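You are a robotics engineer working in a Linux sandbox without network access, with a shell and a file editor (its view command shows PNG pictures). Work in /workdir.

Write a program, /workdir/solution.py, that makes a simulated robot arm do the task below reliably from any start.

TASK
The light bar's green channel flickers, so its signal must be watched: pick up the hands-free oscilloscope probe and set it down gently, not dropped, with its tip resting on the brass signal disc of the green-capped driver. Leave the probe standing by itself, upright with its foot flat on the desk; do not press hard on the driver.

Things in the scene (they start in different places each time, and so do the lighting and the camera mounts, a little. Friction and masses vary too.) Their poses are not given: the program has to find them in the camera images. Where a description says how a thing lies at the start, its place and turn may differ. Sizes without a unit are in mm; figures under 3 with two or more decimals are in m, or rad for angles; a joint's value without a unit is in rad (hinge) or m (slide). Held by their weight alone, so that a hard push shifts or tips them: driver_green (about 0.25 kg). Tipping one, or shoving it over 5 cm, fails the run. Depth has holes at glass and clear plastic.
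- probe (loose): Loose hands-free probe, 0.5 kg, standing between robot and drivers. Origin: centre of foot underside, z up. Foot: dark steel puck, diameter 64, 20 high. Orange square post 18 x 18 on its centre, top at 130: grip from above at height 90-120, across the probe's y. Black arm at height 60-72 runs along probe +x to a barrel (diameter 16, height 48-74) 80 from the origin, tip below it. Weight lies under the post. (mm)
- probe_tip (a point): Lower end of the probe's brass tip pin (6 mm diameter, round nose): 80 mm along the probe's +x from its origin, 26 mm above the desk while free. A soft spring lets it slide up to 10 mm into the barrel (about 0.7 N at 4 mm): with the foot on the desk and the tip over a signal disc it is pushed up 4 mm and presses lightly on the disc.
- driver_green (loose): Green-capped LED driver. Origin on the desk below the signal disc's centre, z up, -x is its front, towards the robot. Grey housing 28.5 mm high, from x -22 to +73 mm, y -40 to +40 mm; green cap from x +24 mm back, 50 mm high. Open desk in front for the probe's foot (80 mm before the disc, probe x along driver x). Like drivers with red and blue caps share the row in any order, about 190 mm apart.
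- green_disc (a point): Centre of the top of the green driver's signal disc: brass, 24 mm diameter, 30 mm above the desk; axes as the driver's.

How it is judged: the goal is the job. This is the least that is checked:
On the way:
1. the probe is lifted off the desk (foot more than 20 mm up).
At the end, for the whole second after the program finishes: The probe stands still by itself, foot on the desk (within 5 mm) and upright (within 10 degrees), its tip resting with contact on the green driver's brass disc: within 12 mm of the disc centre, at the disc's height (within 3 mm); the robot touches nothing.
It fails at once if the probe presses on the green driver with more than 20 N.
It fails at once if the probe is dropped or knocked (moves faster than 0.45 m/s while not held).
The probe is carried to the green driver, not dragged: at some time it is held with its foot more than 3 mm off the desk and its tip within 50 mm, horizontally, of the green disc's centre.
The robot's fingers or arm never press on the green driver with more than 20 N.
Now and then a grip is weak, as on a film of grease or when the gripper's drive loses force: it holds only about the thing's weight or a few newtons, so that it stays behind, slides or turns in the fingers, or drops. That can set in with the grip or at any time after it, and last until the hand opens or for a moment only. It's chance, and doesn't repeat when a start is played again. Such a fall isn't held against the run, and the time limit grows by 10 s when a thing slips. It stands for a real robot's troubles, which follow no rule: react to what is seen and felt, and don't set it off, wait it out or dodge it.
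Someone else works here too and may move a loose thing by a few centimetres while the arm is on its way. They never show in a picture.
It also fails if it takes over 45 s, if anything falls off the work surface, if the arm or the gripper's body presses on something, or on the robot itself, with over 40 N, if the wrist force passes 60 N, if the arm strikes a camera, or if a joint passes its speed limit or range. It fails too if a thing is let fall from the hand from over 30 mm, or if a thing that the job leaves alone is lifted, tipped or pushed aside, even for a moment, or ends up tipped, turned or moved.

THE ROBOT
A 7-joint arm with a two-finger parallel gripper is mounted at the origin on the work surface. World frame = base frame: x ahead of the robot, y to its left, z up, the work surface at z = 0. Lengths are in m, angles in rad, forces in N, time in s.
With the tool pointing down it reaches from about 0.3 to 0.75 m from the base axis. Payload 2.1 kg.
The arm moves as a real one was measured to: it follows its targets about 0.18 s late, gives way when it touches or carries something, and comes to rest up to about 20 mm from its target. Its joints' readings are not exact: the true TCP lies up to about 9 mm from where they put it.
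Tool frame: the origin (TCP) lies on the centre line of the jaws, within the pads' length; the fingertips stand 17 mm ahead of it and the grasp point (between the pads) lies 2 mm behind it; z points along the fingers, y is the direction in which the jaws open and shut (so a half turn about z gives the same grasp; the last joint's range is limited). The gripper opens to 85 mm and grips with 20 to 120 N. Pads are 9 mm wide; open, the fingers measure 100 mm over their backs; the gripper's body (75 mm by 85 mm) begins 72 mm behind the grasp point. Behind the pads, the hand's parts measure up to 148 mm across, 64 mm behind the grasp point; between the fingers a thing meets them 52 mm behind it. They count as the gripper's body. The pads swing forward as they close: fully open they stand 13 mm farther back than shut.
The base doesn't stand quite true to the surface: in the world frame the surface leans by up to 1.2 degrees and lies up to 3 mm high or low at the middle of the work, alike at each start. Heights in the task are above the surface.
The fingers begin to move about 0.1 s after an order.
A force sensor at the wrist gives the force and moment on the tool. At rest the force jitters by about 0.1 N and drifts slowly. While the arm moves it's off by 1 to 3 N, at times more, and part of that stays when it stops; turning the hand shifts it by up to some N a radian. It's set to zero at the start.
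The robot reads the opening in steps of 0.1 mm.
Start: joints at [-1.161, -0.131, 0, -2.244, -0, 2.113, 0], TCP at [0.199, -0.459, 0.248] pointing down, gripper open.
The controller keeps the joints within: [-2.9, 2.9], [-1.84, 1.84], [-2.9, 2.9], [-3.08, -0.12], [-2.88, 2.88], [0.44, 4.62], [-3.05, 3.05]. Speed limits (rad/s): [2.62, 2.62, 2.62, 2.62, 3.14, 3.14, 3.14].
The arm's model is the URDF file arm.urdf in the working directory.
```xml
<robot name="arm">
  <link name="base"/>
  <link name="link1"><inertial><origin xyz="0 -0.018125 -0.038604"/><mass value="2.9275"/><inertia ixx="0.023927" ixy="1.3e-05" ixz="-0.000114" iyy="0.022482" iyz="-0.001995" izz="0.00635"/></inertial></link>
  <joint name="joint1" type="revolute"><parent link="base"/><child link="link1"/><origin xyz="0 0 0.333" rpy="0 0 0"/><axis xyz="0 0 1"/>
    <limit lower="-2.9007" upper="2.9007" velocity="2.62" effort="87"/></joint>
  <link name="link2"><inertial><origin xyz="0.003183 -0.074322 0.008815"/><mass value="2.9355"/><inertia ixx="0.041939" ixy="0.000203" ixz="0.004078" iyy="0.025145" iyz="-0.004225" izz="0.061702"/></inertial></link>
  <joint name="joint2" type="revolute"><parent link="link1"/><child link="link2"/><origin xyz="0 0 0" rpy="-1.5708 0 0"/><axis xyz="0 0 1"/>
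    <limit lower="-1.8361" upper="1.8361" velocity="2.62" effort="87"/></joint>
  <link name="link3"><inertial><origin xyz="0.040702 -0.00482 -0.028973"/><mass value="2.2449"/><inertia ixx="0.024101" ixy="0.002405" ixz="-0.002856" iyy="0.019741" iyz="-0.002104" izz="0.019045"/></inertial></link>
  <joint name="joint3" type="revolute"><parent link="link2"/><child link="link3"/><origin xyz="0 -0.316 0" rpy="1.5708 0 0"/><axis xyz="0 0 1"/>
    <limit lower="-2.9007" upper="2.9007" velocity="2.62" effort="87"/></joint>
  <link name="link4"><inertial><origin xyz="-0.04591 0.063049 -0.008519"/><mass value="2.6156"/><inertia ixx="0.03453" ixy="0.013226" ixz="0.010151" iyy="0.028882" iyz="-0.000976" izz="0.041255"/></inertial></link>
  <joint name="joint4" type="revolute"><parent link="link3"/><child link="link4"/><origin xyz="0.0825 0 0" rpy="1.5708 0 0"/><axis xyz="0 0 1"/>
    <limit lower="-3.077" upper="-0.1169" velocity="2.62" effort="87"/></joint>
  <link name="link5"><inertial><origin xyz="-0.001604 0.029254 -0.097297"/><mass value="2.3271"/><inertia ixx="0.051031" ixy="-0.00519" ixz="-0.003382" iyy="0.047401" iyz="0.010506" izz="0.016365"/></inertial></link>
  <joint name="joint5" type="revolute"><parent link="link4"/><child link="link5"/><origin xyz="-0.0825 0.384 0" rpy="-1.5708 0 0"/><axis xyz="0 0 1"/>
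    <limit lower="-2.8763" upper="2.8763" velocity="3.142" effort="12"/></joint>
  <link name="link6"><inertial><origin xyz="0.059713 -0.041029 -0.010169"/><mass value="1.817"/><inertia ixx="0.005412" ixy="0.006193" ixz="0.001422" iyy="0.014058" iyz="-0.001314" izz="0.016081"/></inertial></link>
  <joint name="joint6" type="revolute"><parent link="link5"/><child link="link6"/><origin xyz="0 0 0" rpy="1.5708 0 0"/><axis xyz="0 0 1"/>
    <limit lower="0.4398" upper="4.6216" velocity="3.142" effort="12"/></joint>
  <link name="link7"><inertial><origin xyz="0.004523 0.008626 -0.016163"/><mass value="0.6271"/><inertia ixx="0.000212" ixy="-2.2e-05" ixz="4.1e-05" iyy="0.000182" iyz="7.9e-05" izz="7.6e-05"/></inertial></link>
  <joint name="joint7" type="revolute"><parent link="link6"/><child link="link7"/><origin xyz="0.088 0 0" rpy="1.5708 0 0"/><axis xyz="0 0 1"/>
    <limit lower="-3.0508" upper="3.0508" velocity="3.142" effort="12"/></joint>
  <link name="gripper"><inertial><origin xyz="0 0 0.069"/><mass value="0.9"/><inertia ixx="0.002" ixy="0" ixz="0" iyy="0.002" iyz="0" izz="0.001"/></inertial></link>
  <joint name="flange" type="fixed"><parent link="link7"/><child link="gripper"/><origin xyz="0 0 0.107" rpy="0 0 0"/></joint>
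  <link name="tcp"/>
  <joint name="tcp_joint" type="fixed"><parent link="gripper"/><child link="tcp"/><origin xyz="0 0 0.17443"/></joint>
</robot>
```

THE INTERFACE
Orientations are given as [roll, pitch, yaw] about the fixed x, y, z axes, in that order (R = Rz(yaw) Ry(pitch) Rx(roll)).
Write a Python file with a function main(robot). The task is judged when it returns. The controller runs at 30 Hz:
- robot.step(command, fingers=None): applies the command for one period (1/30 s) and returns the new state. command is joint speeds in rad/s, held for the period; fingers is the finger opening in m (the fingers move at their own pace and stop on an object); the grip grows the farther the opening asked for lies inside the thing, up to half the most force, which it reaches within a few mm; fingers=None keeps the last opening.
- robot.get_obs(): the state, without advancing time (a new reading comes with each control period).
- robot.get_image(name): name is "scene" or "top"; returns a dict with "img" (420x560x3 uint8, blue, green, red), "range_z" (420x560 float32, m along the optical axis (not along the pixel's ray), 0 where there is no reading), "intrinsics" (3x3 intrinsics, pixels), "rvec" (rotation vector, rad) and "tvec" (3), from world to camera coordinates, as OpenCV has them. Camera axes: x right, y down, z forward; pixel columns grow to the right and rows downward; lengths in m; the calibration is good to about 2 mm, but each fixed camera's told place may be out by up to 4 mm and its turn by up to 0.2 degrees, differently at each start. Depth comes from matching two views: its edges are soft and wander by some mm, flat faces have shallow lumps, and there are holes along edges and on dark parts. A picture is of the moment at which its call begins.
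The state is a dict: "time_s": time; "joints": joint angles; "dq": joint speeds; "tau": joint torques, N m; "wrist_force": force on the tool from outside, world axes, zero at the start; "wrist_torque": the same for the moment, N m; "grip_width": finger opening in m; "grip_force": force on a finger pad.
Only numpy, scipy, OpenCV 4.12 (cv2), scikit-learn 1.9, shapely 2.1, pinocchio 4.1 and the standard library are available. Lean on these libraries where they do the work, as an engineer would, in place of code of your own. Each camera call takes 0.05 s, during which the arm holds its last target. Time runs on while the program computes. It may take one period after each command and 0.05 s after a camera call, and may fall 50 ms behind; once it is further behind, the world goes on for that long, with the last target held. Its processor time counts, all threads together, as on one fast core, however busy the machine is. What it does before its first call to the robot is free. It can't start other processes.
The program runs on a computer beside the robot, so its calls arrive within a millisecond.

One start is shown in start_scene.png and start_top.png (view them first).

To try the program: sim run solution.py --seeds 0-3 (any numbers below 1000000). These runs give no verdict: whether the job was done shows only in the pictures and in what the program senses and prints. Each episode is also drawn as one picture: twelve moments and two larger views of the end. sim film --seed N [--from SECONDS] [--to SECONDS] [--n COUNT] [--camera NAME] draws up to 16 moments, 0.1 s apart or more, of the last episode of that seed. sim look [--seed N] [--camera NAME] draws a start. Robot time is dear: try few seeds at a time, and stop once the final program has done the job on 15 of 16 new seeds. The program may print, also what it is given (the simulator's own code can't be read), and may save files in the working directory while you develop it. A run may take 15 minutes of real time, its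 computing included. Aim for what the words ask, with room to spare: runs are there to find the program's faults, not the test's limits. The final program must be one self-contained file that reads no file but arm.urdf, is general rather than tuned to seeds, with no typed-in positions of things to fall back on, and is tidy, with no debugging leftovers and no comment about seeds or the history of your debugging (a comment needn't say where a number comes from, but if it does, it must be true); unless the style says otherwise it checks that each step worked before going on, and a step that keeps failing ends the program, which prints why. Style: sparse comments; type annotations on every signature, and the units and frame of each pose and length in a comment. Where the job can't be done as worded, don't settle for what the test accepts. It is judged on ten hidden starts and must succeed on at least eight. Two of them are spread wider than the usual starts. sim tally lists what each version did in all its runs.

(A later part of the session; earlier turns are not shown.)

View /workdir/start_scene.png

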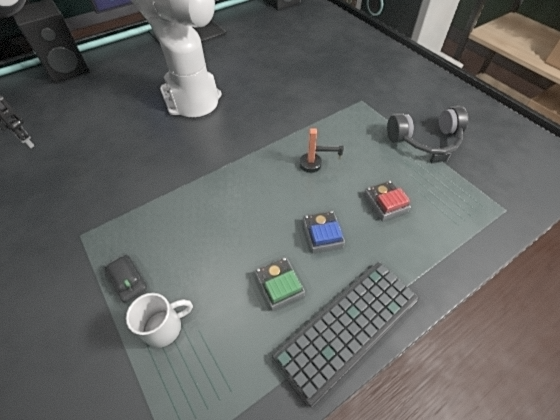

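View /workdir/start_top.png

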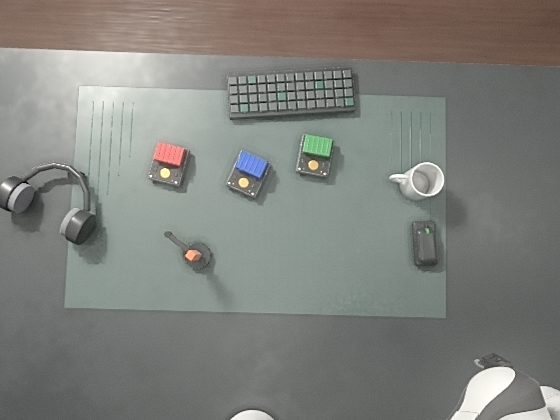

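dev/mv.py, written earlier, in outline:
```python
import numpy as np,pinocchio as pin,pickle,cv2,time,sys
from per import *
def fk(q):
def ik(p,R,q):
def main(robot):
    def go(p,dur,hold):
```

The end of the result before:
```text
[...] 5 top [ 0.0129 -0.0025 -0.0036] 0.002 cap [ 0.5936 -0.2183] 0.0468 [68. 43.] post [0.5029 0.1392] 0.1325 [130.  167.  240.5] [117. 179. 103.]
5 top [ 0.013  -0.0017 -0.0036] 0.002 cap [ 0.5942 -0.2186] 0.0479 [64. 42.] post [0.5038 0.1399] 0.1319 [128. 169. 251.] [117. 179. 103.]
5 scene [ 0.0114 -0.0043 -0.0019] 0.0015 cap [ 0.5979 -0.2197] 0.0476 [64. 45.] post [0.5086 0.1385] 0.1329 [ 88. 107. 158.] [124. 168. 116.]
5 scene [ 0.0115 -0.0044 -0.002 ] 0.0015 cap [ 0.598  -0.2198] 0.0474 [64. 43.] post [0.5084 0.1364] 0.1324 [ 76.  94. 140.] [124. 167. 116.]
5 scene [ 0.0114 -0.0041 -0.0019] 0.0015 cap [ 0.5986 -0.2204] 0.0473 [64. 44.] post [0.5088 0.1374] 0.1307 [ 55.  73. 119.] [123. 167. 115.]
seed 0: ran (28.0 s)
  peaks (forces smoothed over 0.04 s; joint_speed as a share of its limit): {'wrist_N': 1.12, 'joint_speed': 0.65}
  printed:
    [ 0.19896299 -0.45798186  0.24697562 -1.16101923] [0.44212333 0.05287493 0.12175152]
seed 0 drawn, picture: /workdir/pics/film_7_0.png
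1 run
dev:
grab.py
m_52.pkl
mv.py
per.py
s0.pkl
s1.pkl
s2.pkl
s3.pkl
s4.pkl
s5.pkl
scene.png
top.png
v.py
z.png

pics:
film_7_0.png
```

```bash
cd /workdir/dev; cat > a.py <<'E'
from mv import *
np.set_printoptions(precision=2,suppress=True,linewidth=200)
log,ims=pickle.load(open('m_52.pkl','rb'))
for o,qt,x in log[::5]:
    T=fk(o['joints']);print(round(o['time_s'],2),x[:3]*1000,(T.translation-x[:3])*1000,(o['joints']-qt)*1000,o['wrist_force'])
tiles=[]
for n,f,o in ims[2:]:
    p=fk(o['joints']).translation
    u=cv2.projectPoints(p[None],f['rvec'],f['tvec'],f['intrinsics'],None)[0].ravel()
    if n=='scene':
        P=cloud(f);h=cv2.applyColorMap(np.nan_to_num(np.clip((P[...,2]+.01)/.3*255,0,255)).astype(np.uint8),cv2.COLORMAP_TURBO);h[f['range_z']==0]=0
        a=f['img'] if len(tiles)%2==0 else h
        t=cv2.resize(cv2.getRectSubPix(a,(100,130),(round(u[0])+.5,round(u[1])-9.5)),None,fx=4,fy=4,interpolation=cv2.INTER_NEAREST);tiles.append(t)
cv2.imwrite('z.png',np.vstack([np.hstack(tiles[i:i+4]) for i in(0,4,8)]))
cv2.imwrite('top.png',np.vstack([np.hstack([f['img'] for n,f,o in ims[2:] if n=='top'][i:i+3]) for i in(0,3)]))
E
python3 a.py; python3 -c "import matplotlib"
```

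View /workdir/dev/z.png

View /workdir/dev/top.png

```text
0.13 [ 198.97 -457.97  246.97] [-0.01 -0.04  0.02] [-0.01  2.22 -0.06  3.19  0.01 -3.85 -0.1 ] [-0.04 -0.07  0.09]
0.3 [ 200.06 -455.67  246.85] [-1.11 -2.29  0.08] [-3.79  7.06 -0.08  8.74 -0.02 -4.7   1.37] [-0.05 -0.    0.05]
0.47 [ 205.05 -445.2   246.3 ] [ -5.58 -11.89  -0.02] [-20.09  28.74  -0.05  32.55  -0.01  -8.26   7.25] [-0.48 -0.32  0.09]
0.63 [ 215.66 -422.9   245.12] [-10.5  -27.49  -2.33] [-44.11  71.85  -0.05  73.98   0.01 -14.36  17.96] [-0.74 -0.36 -0.3 ]
0.8 [ 232.43 -387.66  243.26] [-14.55 -43.69  -4.1 ] [-72.34 115.69  -0.03 114.08   0.01 -20.55  28.8 ] [-0.88 -0.76 -0.58]
0.97 [ 254.89 -340.48  240.77] [-17.9  -57.18  -2.92] [-105.26  141.49    0.09  136.82    0.    -23.31   28.58] [-1.37 -1.45 -0.72]
1.13 [ 281.81 -283.92  237.78] [-20.3  -66.35  -0.64] [-141.32  143.73    1.08  135.78    0.01  -22.03   16.86] [ 0.07 -0.1  -0.22]
1.3 [ 311.43 -221.69  234.5 ] [-22.22 -70.45   1.03] [-174.12  118.98    2.74  110.55   -0.01  -20.96  -12.18] [-1.46 -0.54 -0.25]
1.47 [ 341.7  -158.11  231.14] [-24.63 -69.71   1.91] [-192.91   68.95    4.07   67.7    -0.05  -26.75  -42.52] [-0.3  -0.23 -0.34]
1.63 [370.47 -97.66 227.95] [-25.67 -64.19   2.34] [-185.04    9.27    5.07   19.28   -0.02  -33.36  -43.94] [-0.29  0.17  1.03]
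1.8 [395.79 -44.46 225.14] [-26.02 -54.82   3.38] [-154.68  -45.43    5.49  -25.5    -0.02  -33.14  -30.62] [-0.82  0.79 -0.06]
1.97 [416.09  -1.82 222.89] [-28.44 -42.86   2.85] [-114.73  -88.75    5.54  -69.09    0.02  -20.22  -16.01] [-0.14 -0.22 -0.26]
2.13 [430.41  28.26 221.3 ] [-26.59 -30.87   1.48] [-76.52 -92.66   5.53 -81.03  -0.01  -8.78  -8.3 ] [-1.26  0.48  0.4 ]
2.3 [438.64  45.56 220.39] [-19.95 -18.88  -0.17] [-44.56 -67.22   5.52 -64.4    0.02  -2.76  -6.51] [-0.77  0.87  0.44]
2.47 [441.78  52.16 220.04] [-12.86  -8.03  -2.33] [-19.8  -35.31   5.49 -39.74  -0.06  -0.65  -5.57] [-0.66  0.34 -0.07]
2.63 [442.12  52.87 220.  ] [-8.2  -1.8  -3.63] [ -6.72 -14.41   5.49 -22.28  -0.04  -0.63  -5.44] [-0.81 -0.08 -0.09]
2.8 [442.12  52.87 220.  ] [-6.73 -1.   -3.58] [ -5.4   -9.73   5.57 -17.57  -0.01  -0.59  -5.4 ] [-0.9  -0.37 -0.25]
2.97 [442.12  52.87 220.  ] [-6.5  -1.02 -3.35] [ -5.44  -9.75   5.49 -17.05  -0.01  -0.6   -5.42] [-1.04 -0.46  0.07]
3.13 [442.12  52.87 220.  ] [-6.49 -1.   -3.33] [ -5.44  -9.79   5.53 -17.05   0.02  -0.58  -5.46] [-1.05 -0.33 -0.17]
3.3 [442.12  52.87 220.  ] [-6.52 -0.98 -3.35] [ -5.43  -9.78   5.57 -17.09   0.02  -0.59  -5.42] [-0.96 -0.46 -0.15]
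3.47 [442.12  52.87 220.  ] [-6.52 -1.02 -3.34] [ -5.42  -9.79   5.49 -17.07  -0.04  -0.64  -5.43] [-1.08 -0.36 -0.2 ]
3.78 [442.12  52.87 219.97] [-6.48 -0.99 -3.28] [ -5.39  -9.83   5.5  -16.97  -0.02  -0.67  -5.42] [-1.06 -0.58 -0.14]
3.95 [442.12  52.87 214.82] [-6.48 -1.01  1.83] [ -5.45 -16.84   5.52  -9.68  -0.01 -15.    -5.45] [-1.01 -0.4  -0.1 ]
4.12 [442.12  52.87 198.89] [-5.45 -0.87 16.17] [ -5.4  -35.62   5.51  11.62  -0.01 -54.16  -5.47] [-1.02 -0.71  0.51]
4.28 [442.12  52.87 180.49] [-2.16 -0.48 23.99] [ -5.44 -42.26   5.5   26.8   -0.   -73.35  -5.46] [-0.85 -0.35  0.62]
4.45 [442.12  52.87 170.8 ] [-1.28 -0.33 14.04] [ -5.4  -23.55   5.53  18.43  -0.03 -49.09  -5.37] [-0.62 -0.03 -0.64]
4.62 [442.12  52.87 170.  ] [-1.68 -0.34  0.37] [ -5.42   3.52   5.56   8.42   0.01 -18.6   -5.48] [-1.06 -0.51 -0.74]
4.78 [442.12  52.87 170.  ] [-1.6  -0.36 -2.44] [ -5.44  10.34   5.49   7.9    0.02 -13.48  -5.43] [-0.93 -0.33  0.37]
4.95 [442.12  52.87 170.  ] [-1.43 -0.3  -2.36] [ -5.41  10.31   5.57   7.97  -0.03 -12.98  -5.46] [-0.98 -0.25 -0.01]
5.12 [442.12  52.87 170.  ] [-1.45 -0.31 -2.42] [ -5.39  10.4    5.52   7.89  -0.02 -12.88  -5.44] [-1.03 -0.35  0.15]
5.28 [442.12  52.87 170.  ] [-1.38 -0.34 -2.33] [ -5.45  10.3    5.49   8.01  -0.03 -12.89  -5.43] [-0.96 -0.34  0.04]
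5.45 [442.12  52.87 170.  ] [-1.4  -0.35 -2.36] [ -5.46  10.31   5.5    7.95  -0.   -12.88  -5.44] [-1.03 -0.31  0.13]
5.77 [442.12  52.87 170.  ] [-1.4  -0.34 -2.36] [ -5.45  10.35   5.51   7.98  -0.03 -12.9   -3.56] [-0.97 -0.35 -0.02]
5.93 [442.12  52.87 170.  ] [-1.42 -0.29 -2.38] [ -5.35  10.35   5.5    7.95   0.   -12.88  59.09] [-0.92 -0.28  0.07]
6.1 [442.12  52.87 170.  ] [-1.51  0.36 -2.38] [ -3.9   10.35   5.55   7.94   0.   -12.91 197.31] [-0.84 -0.02  0.26]
6.27 [442.12  52.87 170.  ] [-1.52  0.46 -2.39] [ -3.67  10.37   5.54   7.95  -0.01 -12.92 311.44] [-1.74 -1.01  0.04]
6.43 [442.12  52.87 170.  ] [-1.49  0.47 -2.35] [ -3.66  10.32   5.55   7.96  -0.05 -12.85 349.4 ] [-1.53 -0.89 -0.27]
6.6 [442.12  52.87 170.  ] [-1.51  0.48 -2.35] [ -3.62  10.29   5.53   7.95   0.   -12.91 293.68] [-1.37 -1.46 -0.07]
6.77 [442.12  52.87 170.  ] [-1.5   0.46 -2.36] [ -3.7   10.31   5.56   7.96   0.02 -12.9  172.98] [-1.06 -1.5  -0.16]
6.93 [442.12  52.87 170.  ] [-1.5   0.46 -2.38] [ -3.68  10.38   5.54   7.98   0.01 -12.89  64.86] [-0.97 -1.24  0.41]
7.1 [442.12  52.87 170.  ] [-1.46  0.42 -2.35] [ -3.71  10.33   5.48   7.99  -0.02 -12.83  30.54] [-0.96 -1.19  0.16]
7.27 [442.12  52.87 170.  ] [-1.49  0.45 -2.36] [ -3.66  10.36   5.5    8.     0.   -12.89  23.55] [-1.08 -1.22 -0.04]
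7.43 [442.12  52.87 170.  ] [-1.51  0.42 -2.38] [ -3.68  10.35   5.46   7.95   0.02 -12.93  22.16] [-0.87 -1.35  0.08]
7.6 [442.12  52.87 170.  ] [-1.51  0.42 -2.38] [ -3.72  10.34   5.5    7.91   0.   -12.83  21.85] [-0.9  -1.38  0.07]
7.77 [442.12  52.87 170.  ] [-1.5   0.47 -2.37] [ -3.61  10.35   5.49   7.97   0.01 -12.9   21.78] [-0.82 -1.37  0.04]
8.08 [442.12  52.87 170.  ] [-1.48  0.45 -2.34] [ -3.65  10.32   5.5    8.    -0.01 -12.91  21.67] [-0.75 -1.34 -0.02]
8.25 [442.12  52.87 170.  ] [-1.5   0.46 -2.38] [ -3.7   10.36   5.55   7.94   0.06 -12.84  -7.1 ] [-0.84 -1.38  0.14]
8.42 [442.12  52.87 170.  ] [-1.5   0.44 -2.38] [  -3.66   10.38    5.47    7.97    0.    -12.88 -118.61] [-1.05 -1.33  0.18]
8.58 [442.12  52.87 170.  ] [-1.47  0.48 -2.35] [  -3.66   10.34    5.55    8.      0.03  -12.84 -243.6 ] [-0.95 -1.21 -0.37]
8.75 [442.12  52.87 170.  ] [-1.49  0.47 -2.36] [  -3.65   10.34    5.54    7.96    0.01  -12.84 -343.32] [-0.38 -0.91  0.25]
8.92 [442.12  52.87 170.  ] [-1.47  0.48 -2.35] [  -3.65   10.34    5.55    8.      0.    -12.86 -393.81] [-1.42 -0.82  0.57]
9.08 [442.12  52.87 170.  ] [-1.51  0.46 -2.37] [  -3.64   10.33    5.51    7.95   -0.01  -12.91 -382.2 ] [-1.76 -1.09  0.58]
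9.25 [442.12  52.87 170.  ] [-1.51  0.47 -2.37] [  -3.63   10.31    5.51    7.93   -0.02  -12.89 -311.56] [-0.78 -0.4   0.25]
9.42 [442.12  52.87 170.  ] [-1.5   0.47 -2.36] [  -3.65   10.33    5.55    7.97    0.02  -12.89 -202.63] [-0.73 -0.3   0.49]
9.58 [442.12  52.87 170.  ] [-1.51  0.44 -2.37] [ -3.71  10.33   5.54   7.93  -0.03 -12.88 -93.62] [-0.48 -0.08  0.19]
9.75 [442.12  52.87 170.  ] [-1.49  0.46 -2.34] [ -3.66  10.27   5.53   7.96  -0.03 -12.89 -35.63] [-0.58 -0.3   0.08]
9.92 [442.12  52.87 170.  ] [-1.52  0.44 -2.4 ] [ -3.66  10.39   5.5    7.94  -0.04 -12.89 -22.2 ] [-0.53 -0.05  0.16]
10.08 [442.12  52.87 170.  ] [-1.51  0.45 -2.38] [ -3.69  10.35   5.51   7.95   0.03 -12.91 -19.61] [-0.52 -0.03  0.17]
10.25 [442.12  52.87 170.  ] [-1.47  0.45 -2.34] [ -3.67  10.33   5.51   8.    -0.02 -12.87 -19.01] [-0.65 -0.13  0.32]
10.42 [442.12  52.87 170.  ] [-1.5   0.44 -2.37] [ -3.66  10.35   5.48   7.96  -0.01 -12.89 -18.89] [-0.61 -0.16  0.28]
10.58 [442.12  52.87 170.  ] [-1.5   0.42 -2.38] [ -3.72  10.35   5.51   7.96  -0.02 -12.9  -18.88] [-0.51 -0.16  0.17]
10.9 [443.12  52.87 170.  ] [-2.51  0.46 -2.36] [ -3.39   7.39   5.52   4.81   0.04 -12.68 -18.55] [-0.48 -0.07  0.28]
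11.07 [444.12  52.87 170.  ] [-3.34  0.45 -2.31] [ -3.17   4.5    5.52   1.73  -0.03 -11.93 -18.33] [-0.48 -0.06  0.09]
11.23 [444.12  52.87 170.  ] [-3.2   0.5  -2.27] [ -3.13   4.48   5.53   1.68  -0.   -11.35 -18.34] [-0.57 -0.02  0.06]
11.4 [444.12  52.87 170.  ] [-3.18  0.49 -2.27] [ -3.14   4.5    5.52   1.7   -0.04 -11.3  -18.31] [-0.69 -0.18  0.22]
11.57 [444.12  52.87 170.  ] [-3.17  0.51 -2.26] [ -3.11   4.5    5.54   1.71  -0.   -11.3  -18.31] [-0.61 -0.09  0.1 ]
11.73 [445.7   52.87 170.  ] [-4.73  0.47 -2.25] [ -2.76  -0.1    5.49  -3.23   0.02 -10.91 -17.92] [-0.54 -0.15  0.04]
11.9 [446.12  52.87 170.  ] [-4.87  0.52 -2.18] [ -2.64  -1.28   5.54  -4.56   0.01  -9.76 -17.77] [-0.43 -0.17 -0.06]
12.07 [446.12  52.87 170.  ] [-4.74  0.57 -2.13] [ -2.6   -1.33   5.55  -4.58   0.05  -9.28 -17.81] [-0.39 -0.23  0.  ]
12.23 [446.12  52.87 170.  ] [-4.7   0.54 -2.11] [ -2.61  -1.31   5.52  -4.52  -0.05  -9.23 -17.79] [-0.49 -0.02 -0.04]
12.4 [446.12  52.87 170.  ] [-4.73  0.53 -2.14] [ -2.64  -1.28   5.5   -4.56   0.05  -9.27 -17.76] [-0.54 -0.06  0.06]
12.57 [448.05  52.87 170.  ] [-6.64  0.55 -2.14] [ -2.13  -6.89   5.54 -10.66   0.01  -8.64 -17.29] [-0.51  0.05 -0.07]
12.73 [448.12  52.87 170.  ] [-6.39  0.6  -2.03] [ -2.08  -7.13   5.53 -10.89   0.02  -7.49 -17.27] [-0.63 -0.06 -0.01]
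12.9 [448.12  52.87 170.  ] [-6.28  0.61 -1.98] [ -2.1   -7.09   5.53 -10.79   0.05  -7.24 -17.31] [-0.45  0.08  0.08]
13.07 [448.12  52.87 170.  ] [-6.31  0.58 -2.  ] [ -2.11  -7.11   5.52 -10.87  -0.01  -7.25 -17.29] [-0.37  0.01 -0.  ]
13.23 [448.19  52.87 170.  ] [-6.37  0.62 -2.01] [ -2.05  -7.28   5.55 -11.08  -0.02  -7.19 -17.32] [-0.45  0.02 -0.04]
13.4 [450.12  52.87 170.  ] [-8.24  0.58 -2.01] [ -1.58 -12.83   5.47 -17.17  -0.03  -6.43 -16.77] [-0.56 -0.01 -0.02]
13.57 [450.12  52.87 170.  ] [-7.91  0.68 -1.87] [ -1.51 -12.89   5.56 -17.12  -0.04  -5.37 -16.78] [-0.75  0.09 -0.02]
13.73 [450.12  52.87 170.  ] [-7.83  0.63 -1.84] [ -1.62 -12.85   5.52 -17.04  -0.01  -5.23 -16.75] [-0.52  0.05  0.09]
13.9 [450.12  52.87 170.  ] [-7.86  0.65 -1.85] [ -1.58 -12.86   5.52 -17.06  -0.01  -5.3  -16.75] [-0.61 -0.03  0.04]
14.07 [450.12  53.29 170.  ] [-7.84  0.25 -1.83] [ -2.47 -13.02   5.53 -17.18  -0.    -5.28 -17.71] [-0.62  0.03 -0.01]
14.23 [450.12  54.87 170.  ] [-7.8  -1.33 -1.8 ] [ -5.94 -13.54   5.53 -17.68   0.    -5.22 -20.99] [-0.64 -0.03  0.07]
14.4 [450.12  54.87 170.  ] [-7.71 -1.37 -1.75] [ -6.   -13.47   5.48 -17.49  -0.03  -5.21 -20.42] [-0.5  -0.06 -0.05]
14.57 [450.12  54.87 170.  ] [-7.65 -1.33 -1.73] [ -5.98 -13.36   5.51 -17.33   0.01  -5.22 -20.3 ] [-0.58 -0.08  0.12]
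14.73 [450.12  54.87 170.  ] [-7.66 -1.33 -1.75] [ -5.97 -13.34   5.53 -17.36  -0.02  -5.17 -20.32] [-0.53 -0.03  0.02]
14.9 [450.12  55.87 170.  ] [-7.68 -2.35 -1.75] [ -8.19 -13.71   5.53 -17.77  -0.02  -5.19 -22.46] [-0.7  -0.09 -0.01]
15.07 [450.12  56.87 170.  ] [-7.59 -3.2  -1.73] [-10.11 -13.91   5.53 -17.95   0.06  -5.07 -23.64] [-0.68 -0.03  0.03]
15.23 [450.12  56.87 170.  ] [-7.54 -2.64 -1.73] [ -8.79 -13.52   5.45 -17.52   0.02  -5.16 -22.12] [-0.57 -0.23  0.01]
15.4 [450.12  56.87 170.  ] [-7.51 -2.46 -1.76] [ -8.52 -13.28   5.58 -17.34   0.06  -5.13 -21.86] [-0.65 -0.14  0.04]
15.57 [450.12  56.87 170.  ] [-7.48 -2.53 -1.74] [ -8.57 -13.31   5.47 -17.32  -0.02  -5.12 -21.84] [-0.61 -0.11  0.04]
15.73 [450.12  58.46 170.  ] [-7.51 -4.08 -1.77] [-11.98 -13.86   5.5  -17.98   0.01  -5.1  -25.28] [-0.62 -0.15  0.06]
15.9 [450.12  58.87 170.  ] [-7.5  -3.52 -1.72] [-10.73 -13.8    5.53 -17.81  -0.03  -5.08 -23.81] [-0.56 -0.05 -0.02]
16.07 [450.12  58.87 170.  ] [-7.53 -2.43 -1.75] [ -8.31 -13.38   5.52 -17.45   0.01  -5.08 -21.67] [-0.48 -0.07 -0.08]
16.23 [450.12  58.87 170.  ] [-7.49 -2.36 -1.76] [ -8.2  -13.25   5.55 -17.33   0.02  -5.07 -21.58] [-0.57  0.02  0.01]
16.4 [450.12  58.87 170.  ] [-7.47 -2.37 -1.75] [ -8.19 -13.23   5.51 -17.27   0.    -5.07 -21.56] [-0.69 -0.05 -0.03]
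16.57 [450.12  60.8  170.  ] [-7.46 -4.27 -1.73] [-12.34 -13.97   5.51 -18.06  -0.01  -4.98 -25.64] [-0.55 -0.    0.02]
16.73 [450.12  60.87 170.  ] [-7.47 -3.22 -1.72] [ -9.99 -13.66   5.5  -17.68   0.03  -5.03 -23.13] [-0.58  0.22  0.07]
16.9 [450.12  60.87 170.  ] [-7.48 -2.47 -1.76] [ -8.29 -13.32   5.49 -17.42  -0.01  -4.99 -21.59] [-0.42  0.   -0.02]
17.07 [450.12  60.87 170.  ] [-7.48 -2.45 -1.78] [ -8.28 -13.22   5.51 -17.38   0.01  -4.97 -21.59] [-0.5  -0.17 -0.1 ]
17.23 [450.12  60.87 170.07] [-7.48 -2.4  -1.85] [ -8.24 -13.11   5.58 -17.46  -0.01  -4.77 -21.6 ] [-0.55 -0.29  0.08]
17.4 [450.12  60.87 172.  ] [-7.31 -2.43 -3.63] [ -8.29  -9.67   5.51 -19.09   0.02   0.62 -21.61] [-0.74 -0.21 -0.05]
17.57 [450.12  60.87 172.  ] [-6.46 -2.3  -2.89] [ -8.24  -9.66   5.5  -17.33  -0.03   0.63 -21.57] [-0.67  0.08 -0.51]
17.73 [450.12  60.87 172.  ] [-6.15 -2.23 -2.65] [ -8.23  -9.61   5.57 -16.7   -0.03   0.67 -21.61] [-0.7  -0.1  -0.35]
17.9 [450.12  60.87 172.  ] [-6.15 -2.25 -2.66] [ -8.23  -9.59   5.49 -16.71   0.02   0.7  -21.59] [-0.74 -0.08 -0.2 ]
18.07 [450.12  60.87 172.42] [-6.14 -2.27 -3.04] [ -8.26  -8.93   5.51 -17.14  -0.02   1.83 -21.61] [-0.74 -0.03 -0.16]
18.23 [450.12  60.87 174.  ] [-5.93 -2.22 -4.46] [ -8.23  -6.07   5.53 -18.36  -0.02   6.32 -21.63] [-0.89 -0.42 -0.39]
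18.4 [450.12  60.87 174.  ] [-5.12 -2.13 -3.74] [ -8.27  -6.11   5.52 -16.66  -0.03   6.26 -21.64] [-0.5  -0.16 -0.08]
18.57 [450.12  60.87 174.  ] [-4.91 -2.06 -3.54] [ -8.2   -6.14   5.53 -16.23   0.     6.28 -21.64] [-0.62 -0.14  0.02]
18.73 [450.12  60.87 174.  ] [-4.91 -2.07 -3.55] [ -8.25  -6.13   5.55 -16.24   0.03   6.29 -21.57] [-0.53 -0.06  0.05]
18.9 [450.12  60.87 175.  ] [-4.88 -2.11 -4.54] [ -8.28  -4.37   5.51 -17.28  -0.     9.14 -21.62] [-0.6  -0.22 -0.13]
19.07 [450.12  60.87 176.  ] [-4.53 -2.02 -5.22] [ -8.23  -2.61   5.56 -17.56  -0.02  11.87 -21.62] [-0.74 -0.23 -0.18]
19.23 [450.12  60.87 176.  ] [-3.78 -1.94 -4.57] [ -8.26  -2.62   5.53 -16.02  -0.02  11.89 -21.6 ] [-0.68  0.2   0.1 ]
19.4 [450.12  60.87 176.  ] [-3.67 -1.96 -4.48] [ -8.29  -2.6    5.49 -15.82  -0.01  11.94 -21.6 ] [-0.72 -0.09 -0.1 ]
19.57 [450.12  60.87 176.  ] [-3.68 -1.96 -4.49] [ -8.26  -2.6    5.45 -15.84  -0.01  11.93 -21.6 ] [-0.6  -0.05 -0.  ]
19.73 [450.12  60.87 177.58] [-3.68 -1.94 -6.07] [ -8.23   0.12   5.48 -17.54  -0.04  16.34 -21.6 ] [-0.58  0.04 -0.02]
19.9 [450.12  60.87 178.  ] [-3.08 -1.84 -5.97] [ -8.23   0.84   5.51 -16.78   0.02  17.58 -21.64] [-0.89 -0.03 -0.09]
20.07 [450.12  60.87 178.  ] [-2.45 -1.79 -5.41] [ -8.28   0.8    5.48 -15.51   0.02  17.59 -21.6 ] [-0.49  0.03 -0.11]
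20.23 [450.12  60.87 178.  ] [-2.43 -1.74 -5.4 ] [ -8.25   0.88   5.55 -15.39   0.02  17.54 -21.59] [-0.56  0.08 -0.08]
20.4 [450.12  60.87 178.  ] [-2.4  -1.77 -5.35] [ -8.25   0.79   5.49 -15.38  -0.01  17.56 -21.62] [-0.7   0.07 -0.08]
20.57 [450.63  59.55 177.96] [-2.93 -0.43 -5.34] [ -5.17  -0.2    5.49 -16.39  -0.04  17.51 -15.5 ] [-0.62  0.1  -0.07]
20.73 [453.67  51.62 177.72] [-5.86  7.49 -4.99] [ 12.87  -6.61   5.49 -22.39  -0.    17.31  20.82] [-0.71  0.29 -0.13]
20.9 [460.46  33.87 177.17] [-11.31  22.68  -3.57] [ 47.63 -22.41   4.53 -36.04   0.01  17.28  96.14] [-0.81  0.8  -0.51]
21.07 [471.09   6.12 176.32] [-16.95  35.39  -1.3 ] [ 74.02 -46.14   4.45 -56.95   0.01  18.09 155.09] [-0.5   0.47  0.2 ]
21.23 [484.74 -29.55 175.23] [-20.93  42.79   0.31] [ 86.49 -68.76   3.11 -80.09   0.    21.42 189.86] [ 0.28  0.13 -0.03]
21.4 [500.06 -69.56 174.  ] [-23.15  46.66   0.94] [  89.14  -86.36    1.15 -102.72    0.02   28.82  204.88] [-0.75  1.19 -0.28]
21.57 [ 515.38 -109.58  172.77] [-22.97  46.6    1.01] [  82.72  -96.22   -0.44 -120.42    0.01   40.88  200.33] [-0.66  0.9  -0.27]
21.73 [ 529.04 -145.25  171.68] [-21.22  42.04   0.39] [  69.16  -95.32   -1.73 -126.84    0.03   50.2   177.92] [-0.57  0.06  0.17]
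21.9 [ 539.66 -173.    170.83] [-18.01  33.67  -0.43] [  51.74  -83.17   -2.47 -117.2     0.02   51.53  142.56] [-1.02 -0.39  0.49]
22.07 [ 546.45 -190.74  170.28] [-13.35  23.03  -1.61] [ 34.   -61.75  -2.88 -93.57   0.05  47.28 100.91] [-0.41 -0.8   0.69]
22.23 [ 549.49 -198.67  170.04] [-8.07 12.52 -2.91] [ 18.81 -36.68  -2.94 -63.07   0.03  39.89  61.23] [-1.19 -0.97  0.46]
22.4 [ 550. -200.  170.] [-3.66  5.51 -3.9 ] [  9.79 -16.74  -2.92 -37.75   0.02  32.93  33.77] [-0.97 -0.33 -0.06]
22.57 [ 550. -200.  170.] [-1.69  4.19 -4.03] [  8.77  -9.87  -2.89 -28.27   0.    29.59  25.97] [-0.91 -0.49  0.06]
22.73 [ 550. -200.  170.] [-1.49  4.11 -3.73] [  8.73  -9.59  -2.88 -26.99   0.06  28.44  24.62] [-1.1  -0.22  0.02]
22.9 [ 550. -200.  170.] [-1.47  4.11 -3.65] [  8.77  -9.68  -2.92 -26.89   0.06  28.27  24.39] [-0.97 -0.25 -0.06]
23.07 [ 550. -200.  170.] [-1.46  4.07 -3.65] [  8.73  -9.65  -2.93 -26.85   0.05  28.31  24.37] [-1.08 -0.31  0.01]
23.23 [ 550. -200.  170.] [-1.52  4.07 -3.69] [  8.7   -9.63  -2.93 -26.92   0.02  28.23  24.31] [-0.97 -0.26  0.07]
23.4 [ 550. -200.  170.] [-1.49  4.1  -3.67] [  8.73  -9.65  -2.91 -26.89   0.07  28.24  24.31] [-0.94 -0.2   0.02]
23.72 [ 550.   -197.96  170.  ] [-1.47  2.06 -3.66] [  5.46  -7.75  -2.88 -24.17   0.01  27.46  21.04] [-1.   -0.15 -0.02]
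23.88 [ 550.  -185.8  170. ] [-1.51 -9.85 -3.72] [-13.99   3.24  -2.78  -8.79   0.05  22.69   1.32] [-1.02 -0.59 -0.09]
24.05 [ 550.   -158.59  170.  ] [  0.52 -30.19  -3.81] [-46.87  25.42  -2.68  22.2    0.07  12.64 -43.73] [-1.63 -0.79 -0.35]
24.22 [ 550.   -116.05  170.  ] [  6.16 -49.63  -5.13] [-78.91  53.12  -2.58  57.41   0.02   1.46 -92.9 ] [-0.46 -1.33  0.67]
24.38 [550.   -61.35 170.  ] [  9.7  -61.15  -7.83] [-102.71   66.67   -1.62   69.9     0.03   -6.96 -120.09] [-1.34 -1.13 -0.52]
24.55 [550.   0. 170.] [ 10.13 -64.66  -7.69] [-115.04   55.08    0.1    55.22    0.02  -10.07 -132.99] [-0.52 -0.92  0.45]
24.72 [550.    61.35 170.  ] [  8.45 -61.59  -6.02] [-113.54   29.5     1.94   25.43    0.03   -6.98 -131.37] [-2.19 -0.76 -0.14]
24.88 [550.   116.05 170.  ] [  4.53 -53.17  -5.39] [ -98.42    3.46    3.27   -8.25    0.      1.39 -116.1 ] [-0.33  0.68  0.25]
25.05 [550.   158.59 170.  ] [ -3.59 -41.16  -4.71] [-73.11 -24.48   3.93 -45.11   0.03  11.98 -91.02] [-0.98  0.36 -0.57]
25.22 [550.  185.8 170. ] [ -7.64 -26.6   -1.83] [-44.41 -39.23   4.01 -59.75   0.01  20.71 -62.69] [-0.63 -0.35  0.88]
25.38 [550.   197.96 170.  ] [ -7.08 -11.87  -1.4 ] [-19.45 -31.47   4.01 -49.79   0.07  25.19 -37.6 ] [-1.63  0.46 -0.01]
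25.55 [550. 200. 170.] [-5.09 -1.88 -3.04] [ -4.24 -16.14   4.05 -33.56   0.    25.95 -21.82] [-0.84 -0.12 -0.19]
25.72 [550. 200. 170.] [-3.39 -0.07 -4.08] [ -2.27  -8.66   3.99 -26.04   0.02  25.94 -19.23] [-1.13 -0.25  0.07]
25.88 [550. 200. 170.] [-2.91  0.09 -3.95] [ -2.25  -7.85   3.94 -24.68   0.05  26.   -19.18] [-1.03 -0.41  0.15]
26.05 [550. 200. 170.] [-2.76  0.14 -3.75] [ -2.26  -7.94   3.96 -24.35   0.02  25.98 -19.13] [-0.99 -0.43  0.26]
26.22 [550. 200. 170.] [-2.77  0.15 -3.78] [ -2.27  -7.88   3.97 -24.34   0.04  25.97 -19.12] [-1.07 -0.43  0.16]
26.38 [550. 200. 170.] [-2.75  0.13 -3.76] [ -2.27  -7.92   3.94 -24.33   0.    25.96 -19.16] [-1.16 -0.52  0.08]
26.55 [550. 200. 170.] [-2.78  0.15 -3.79] [ -2.23  -7.89   3.96 -24.35   0.02  25.96 -19.1 ] [-1.01 -0.57  0.03]
Traceback (most recent call last):
  File "<string>", line 1, in <module>
    import matplotlib
ModuleNotFoundError: No module named 'matplotlib'
```

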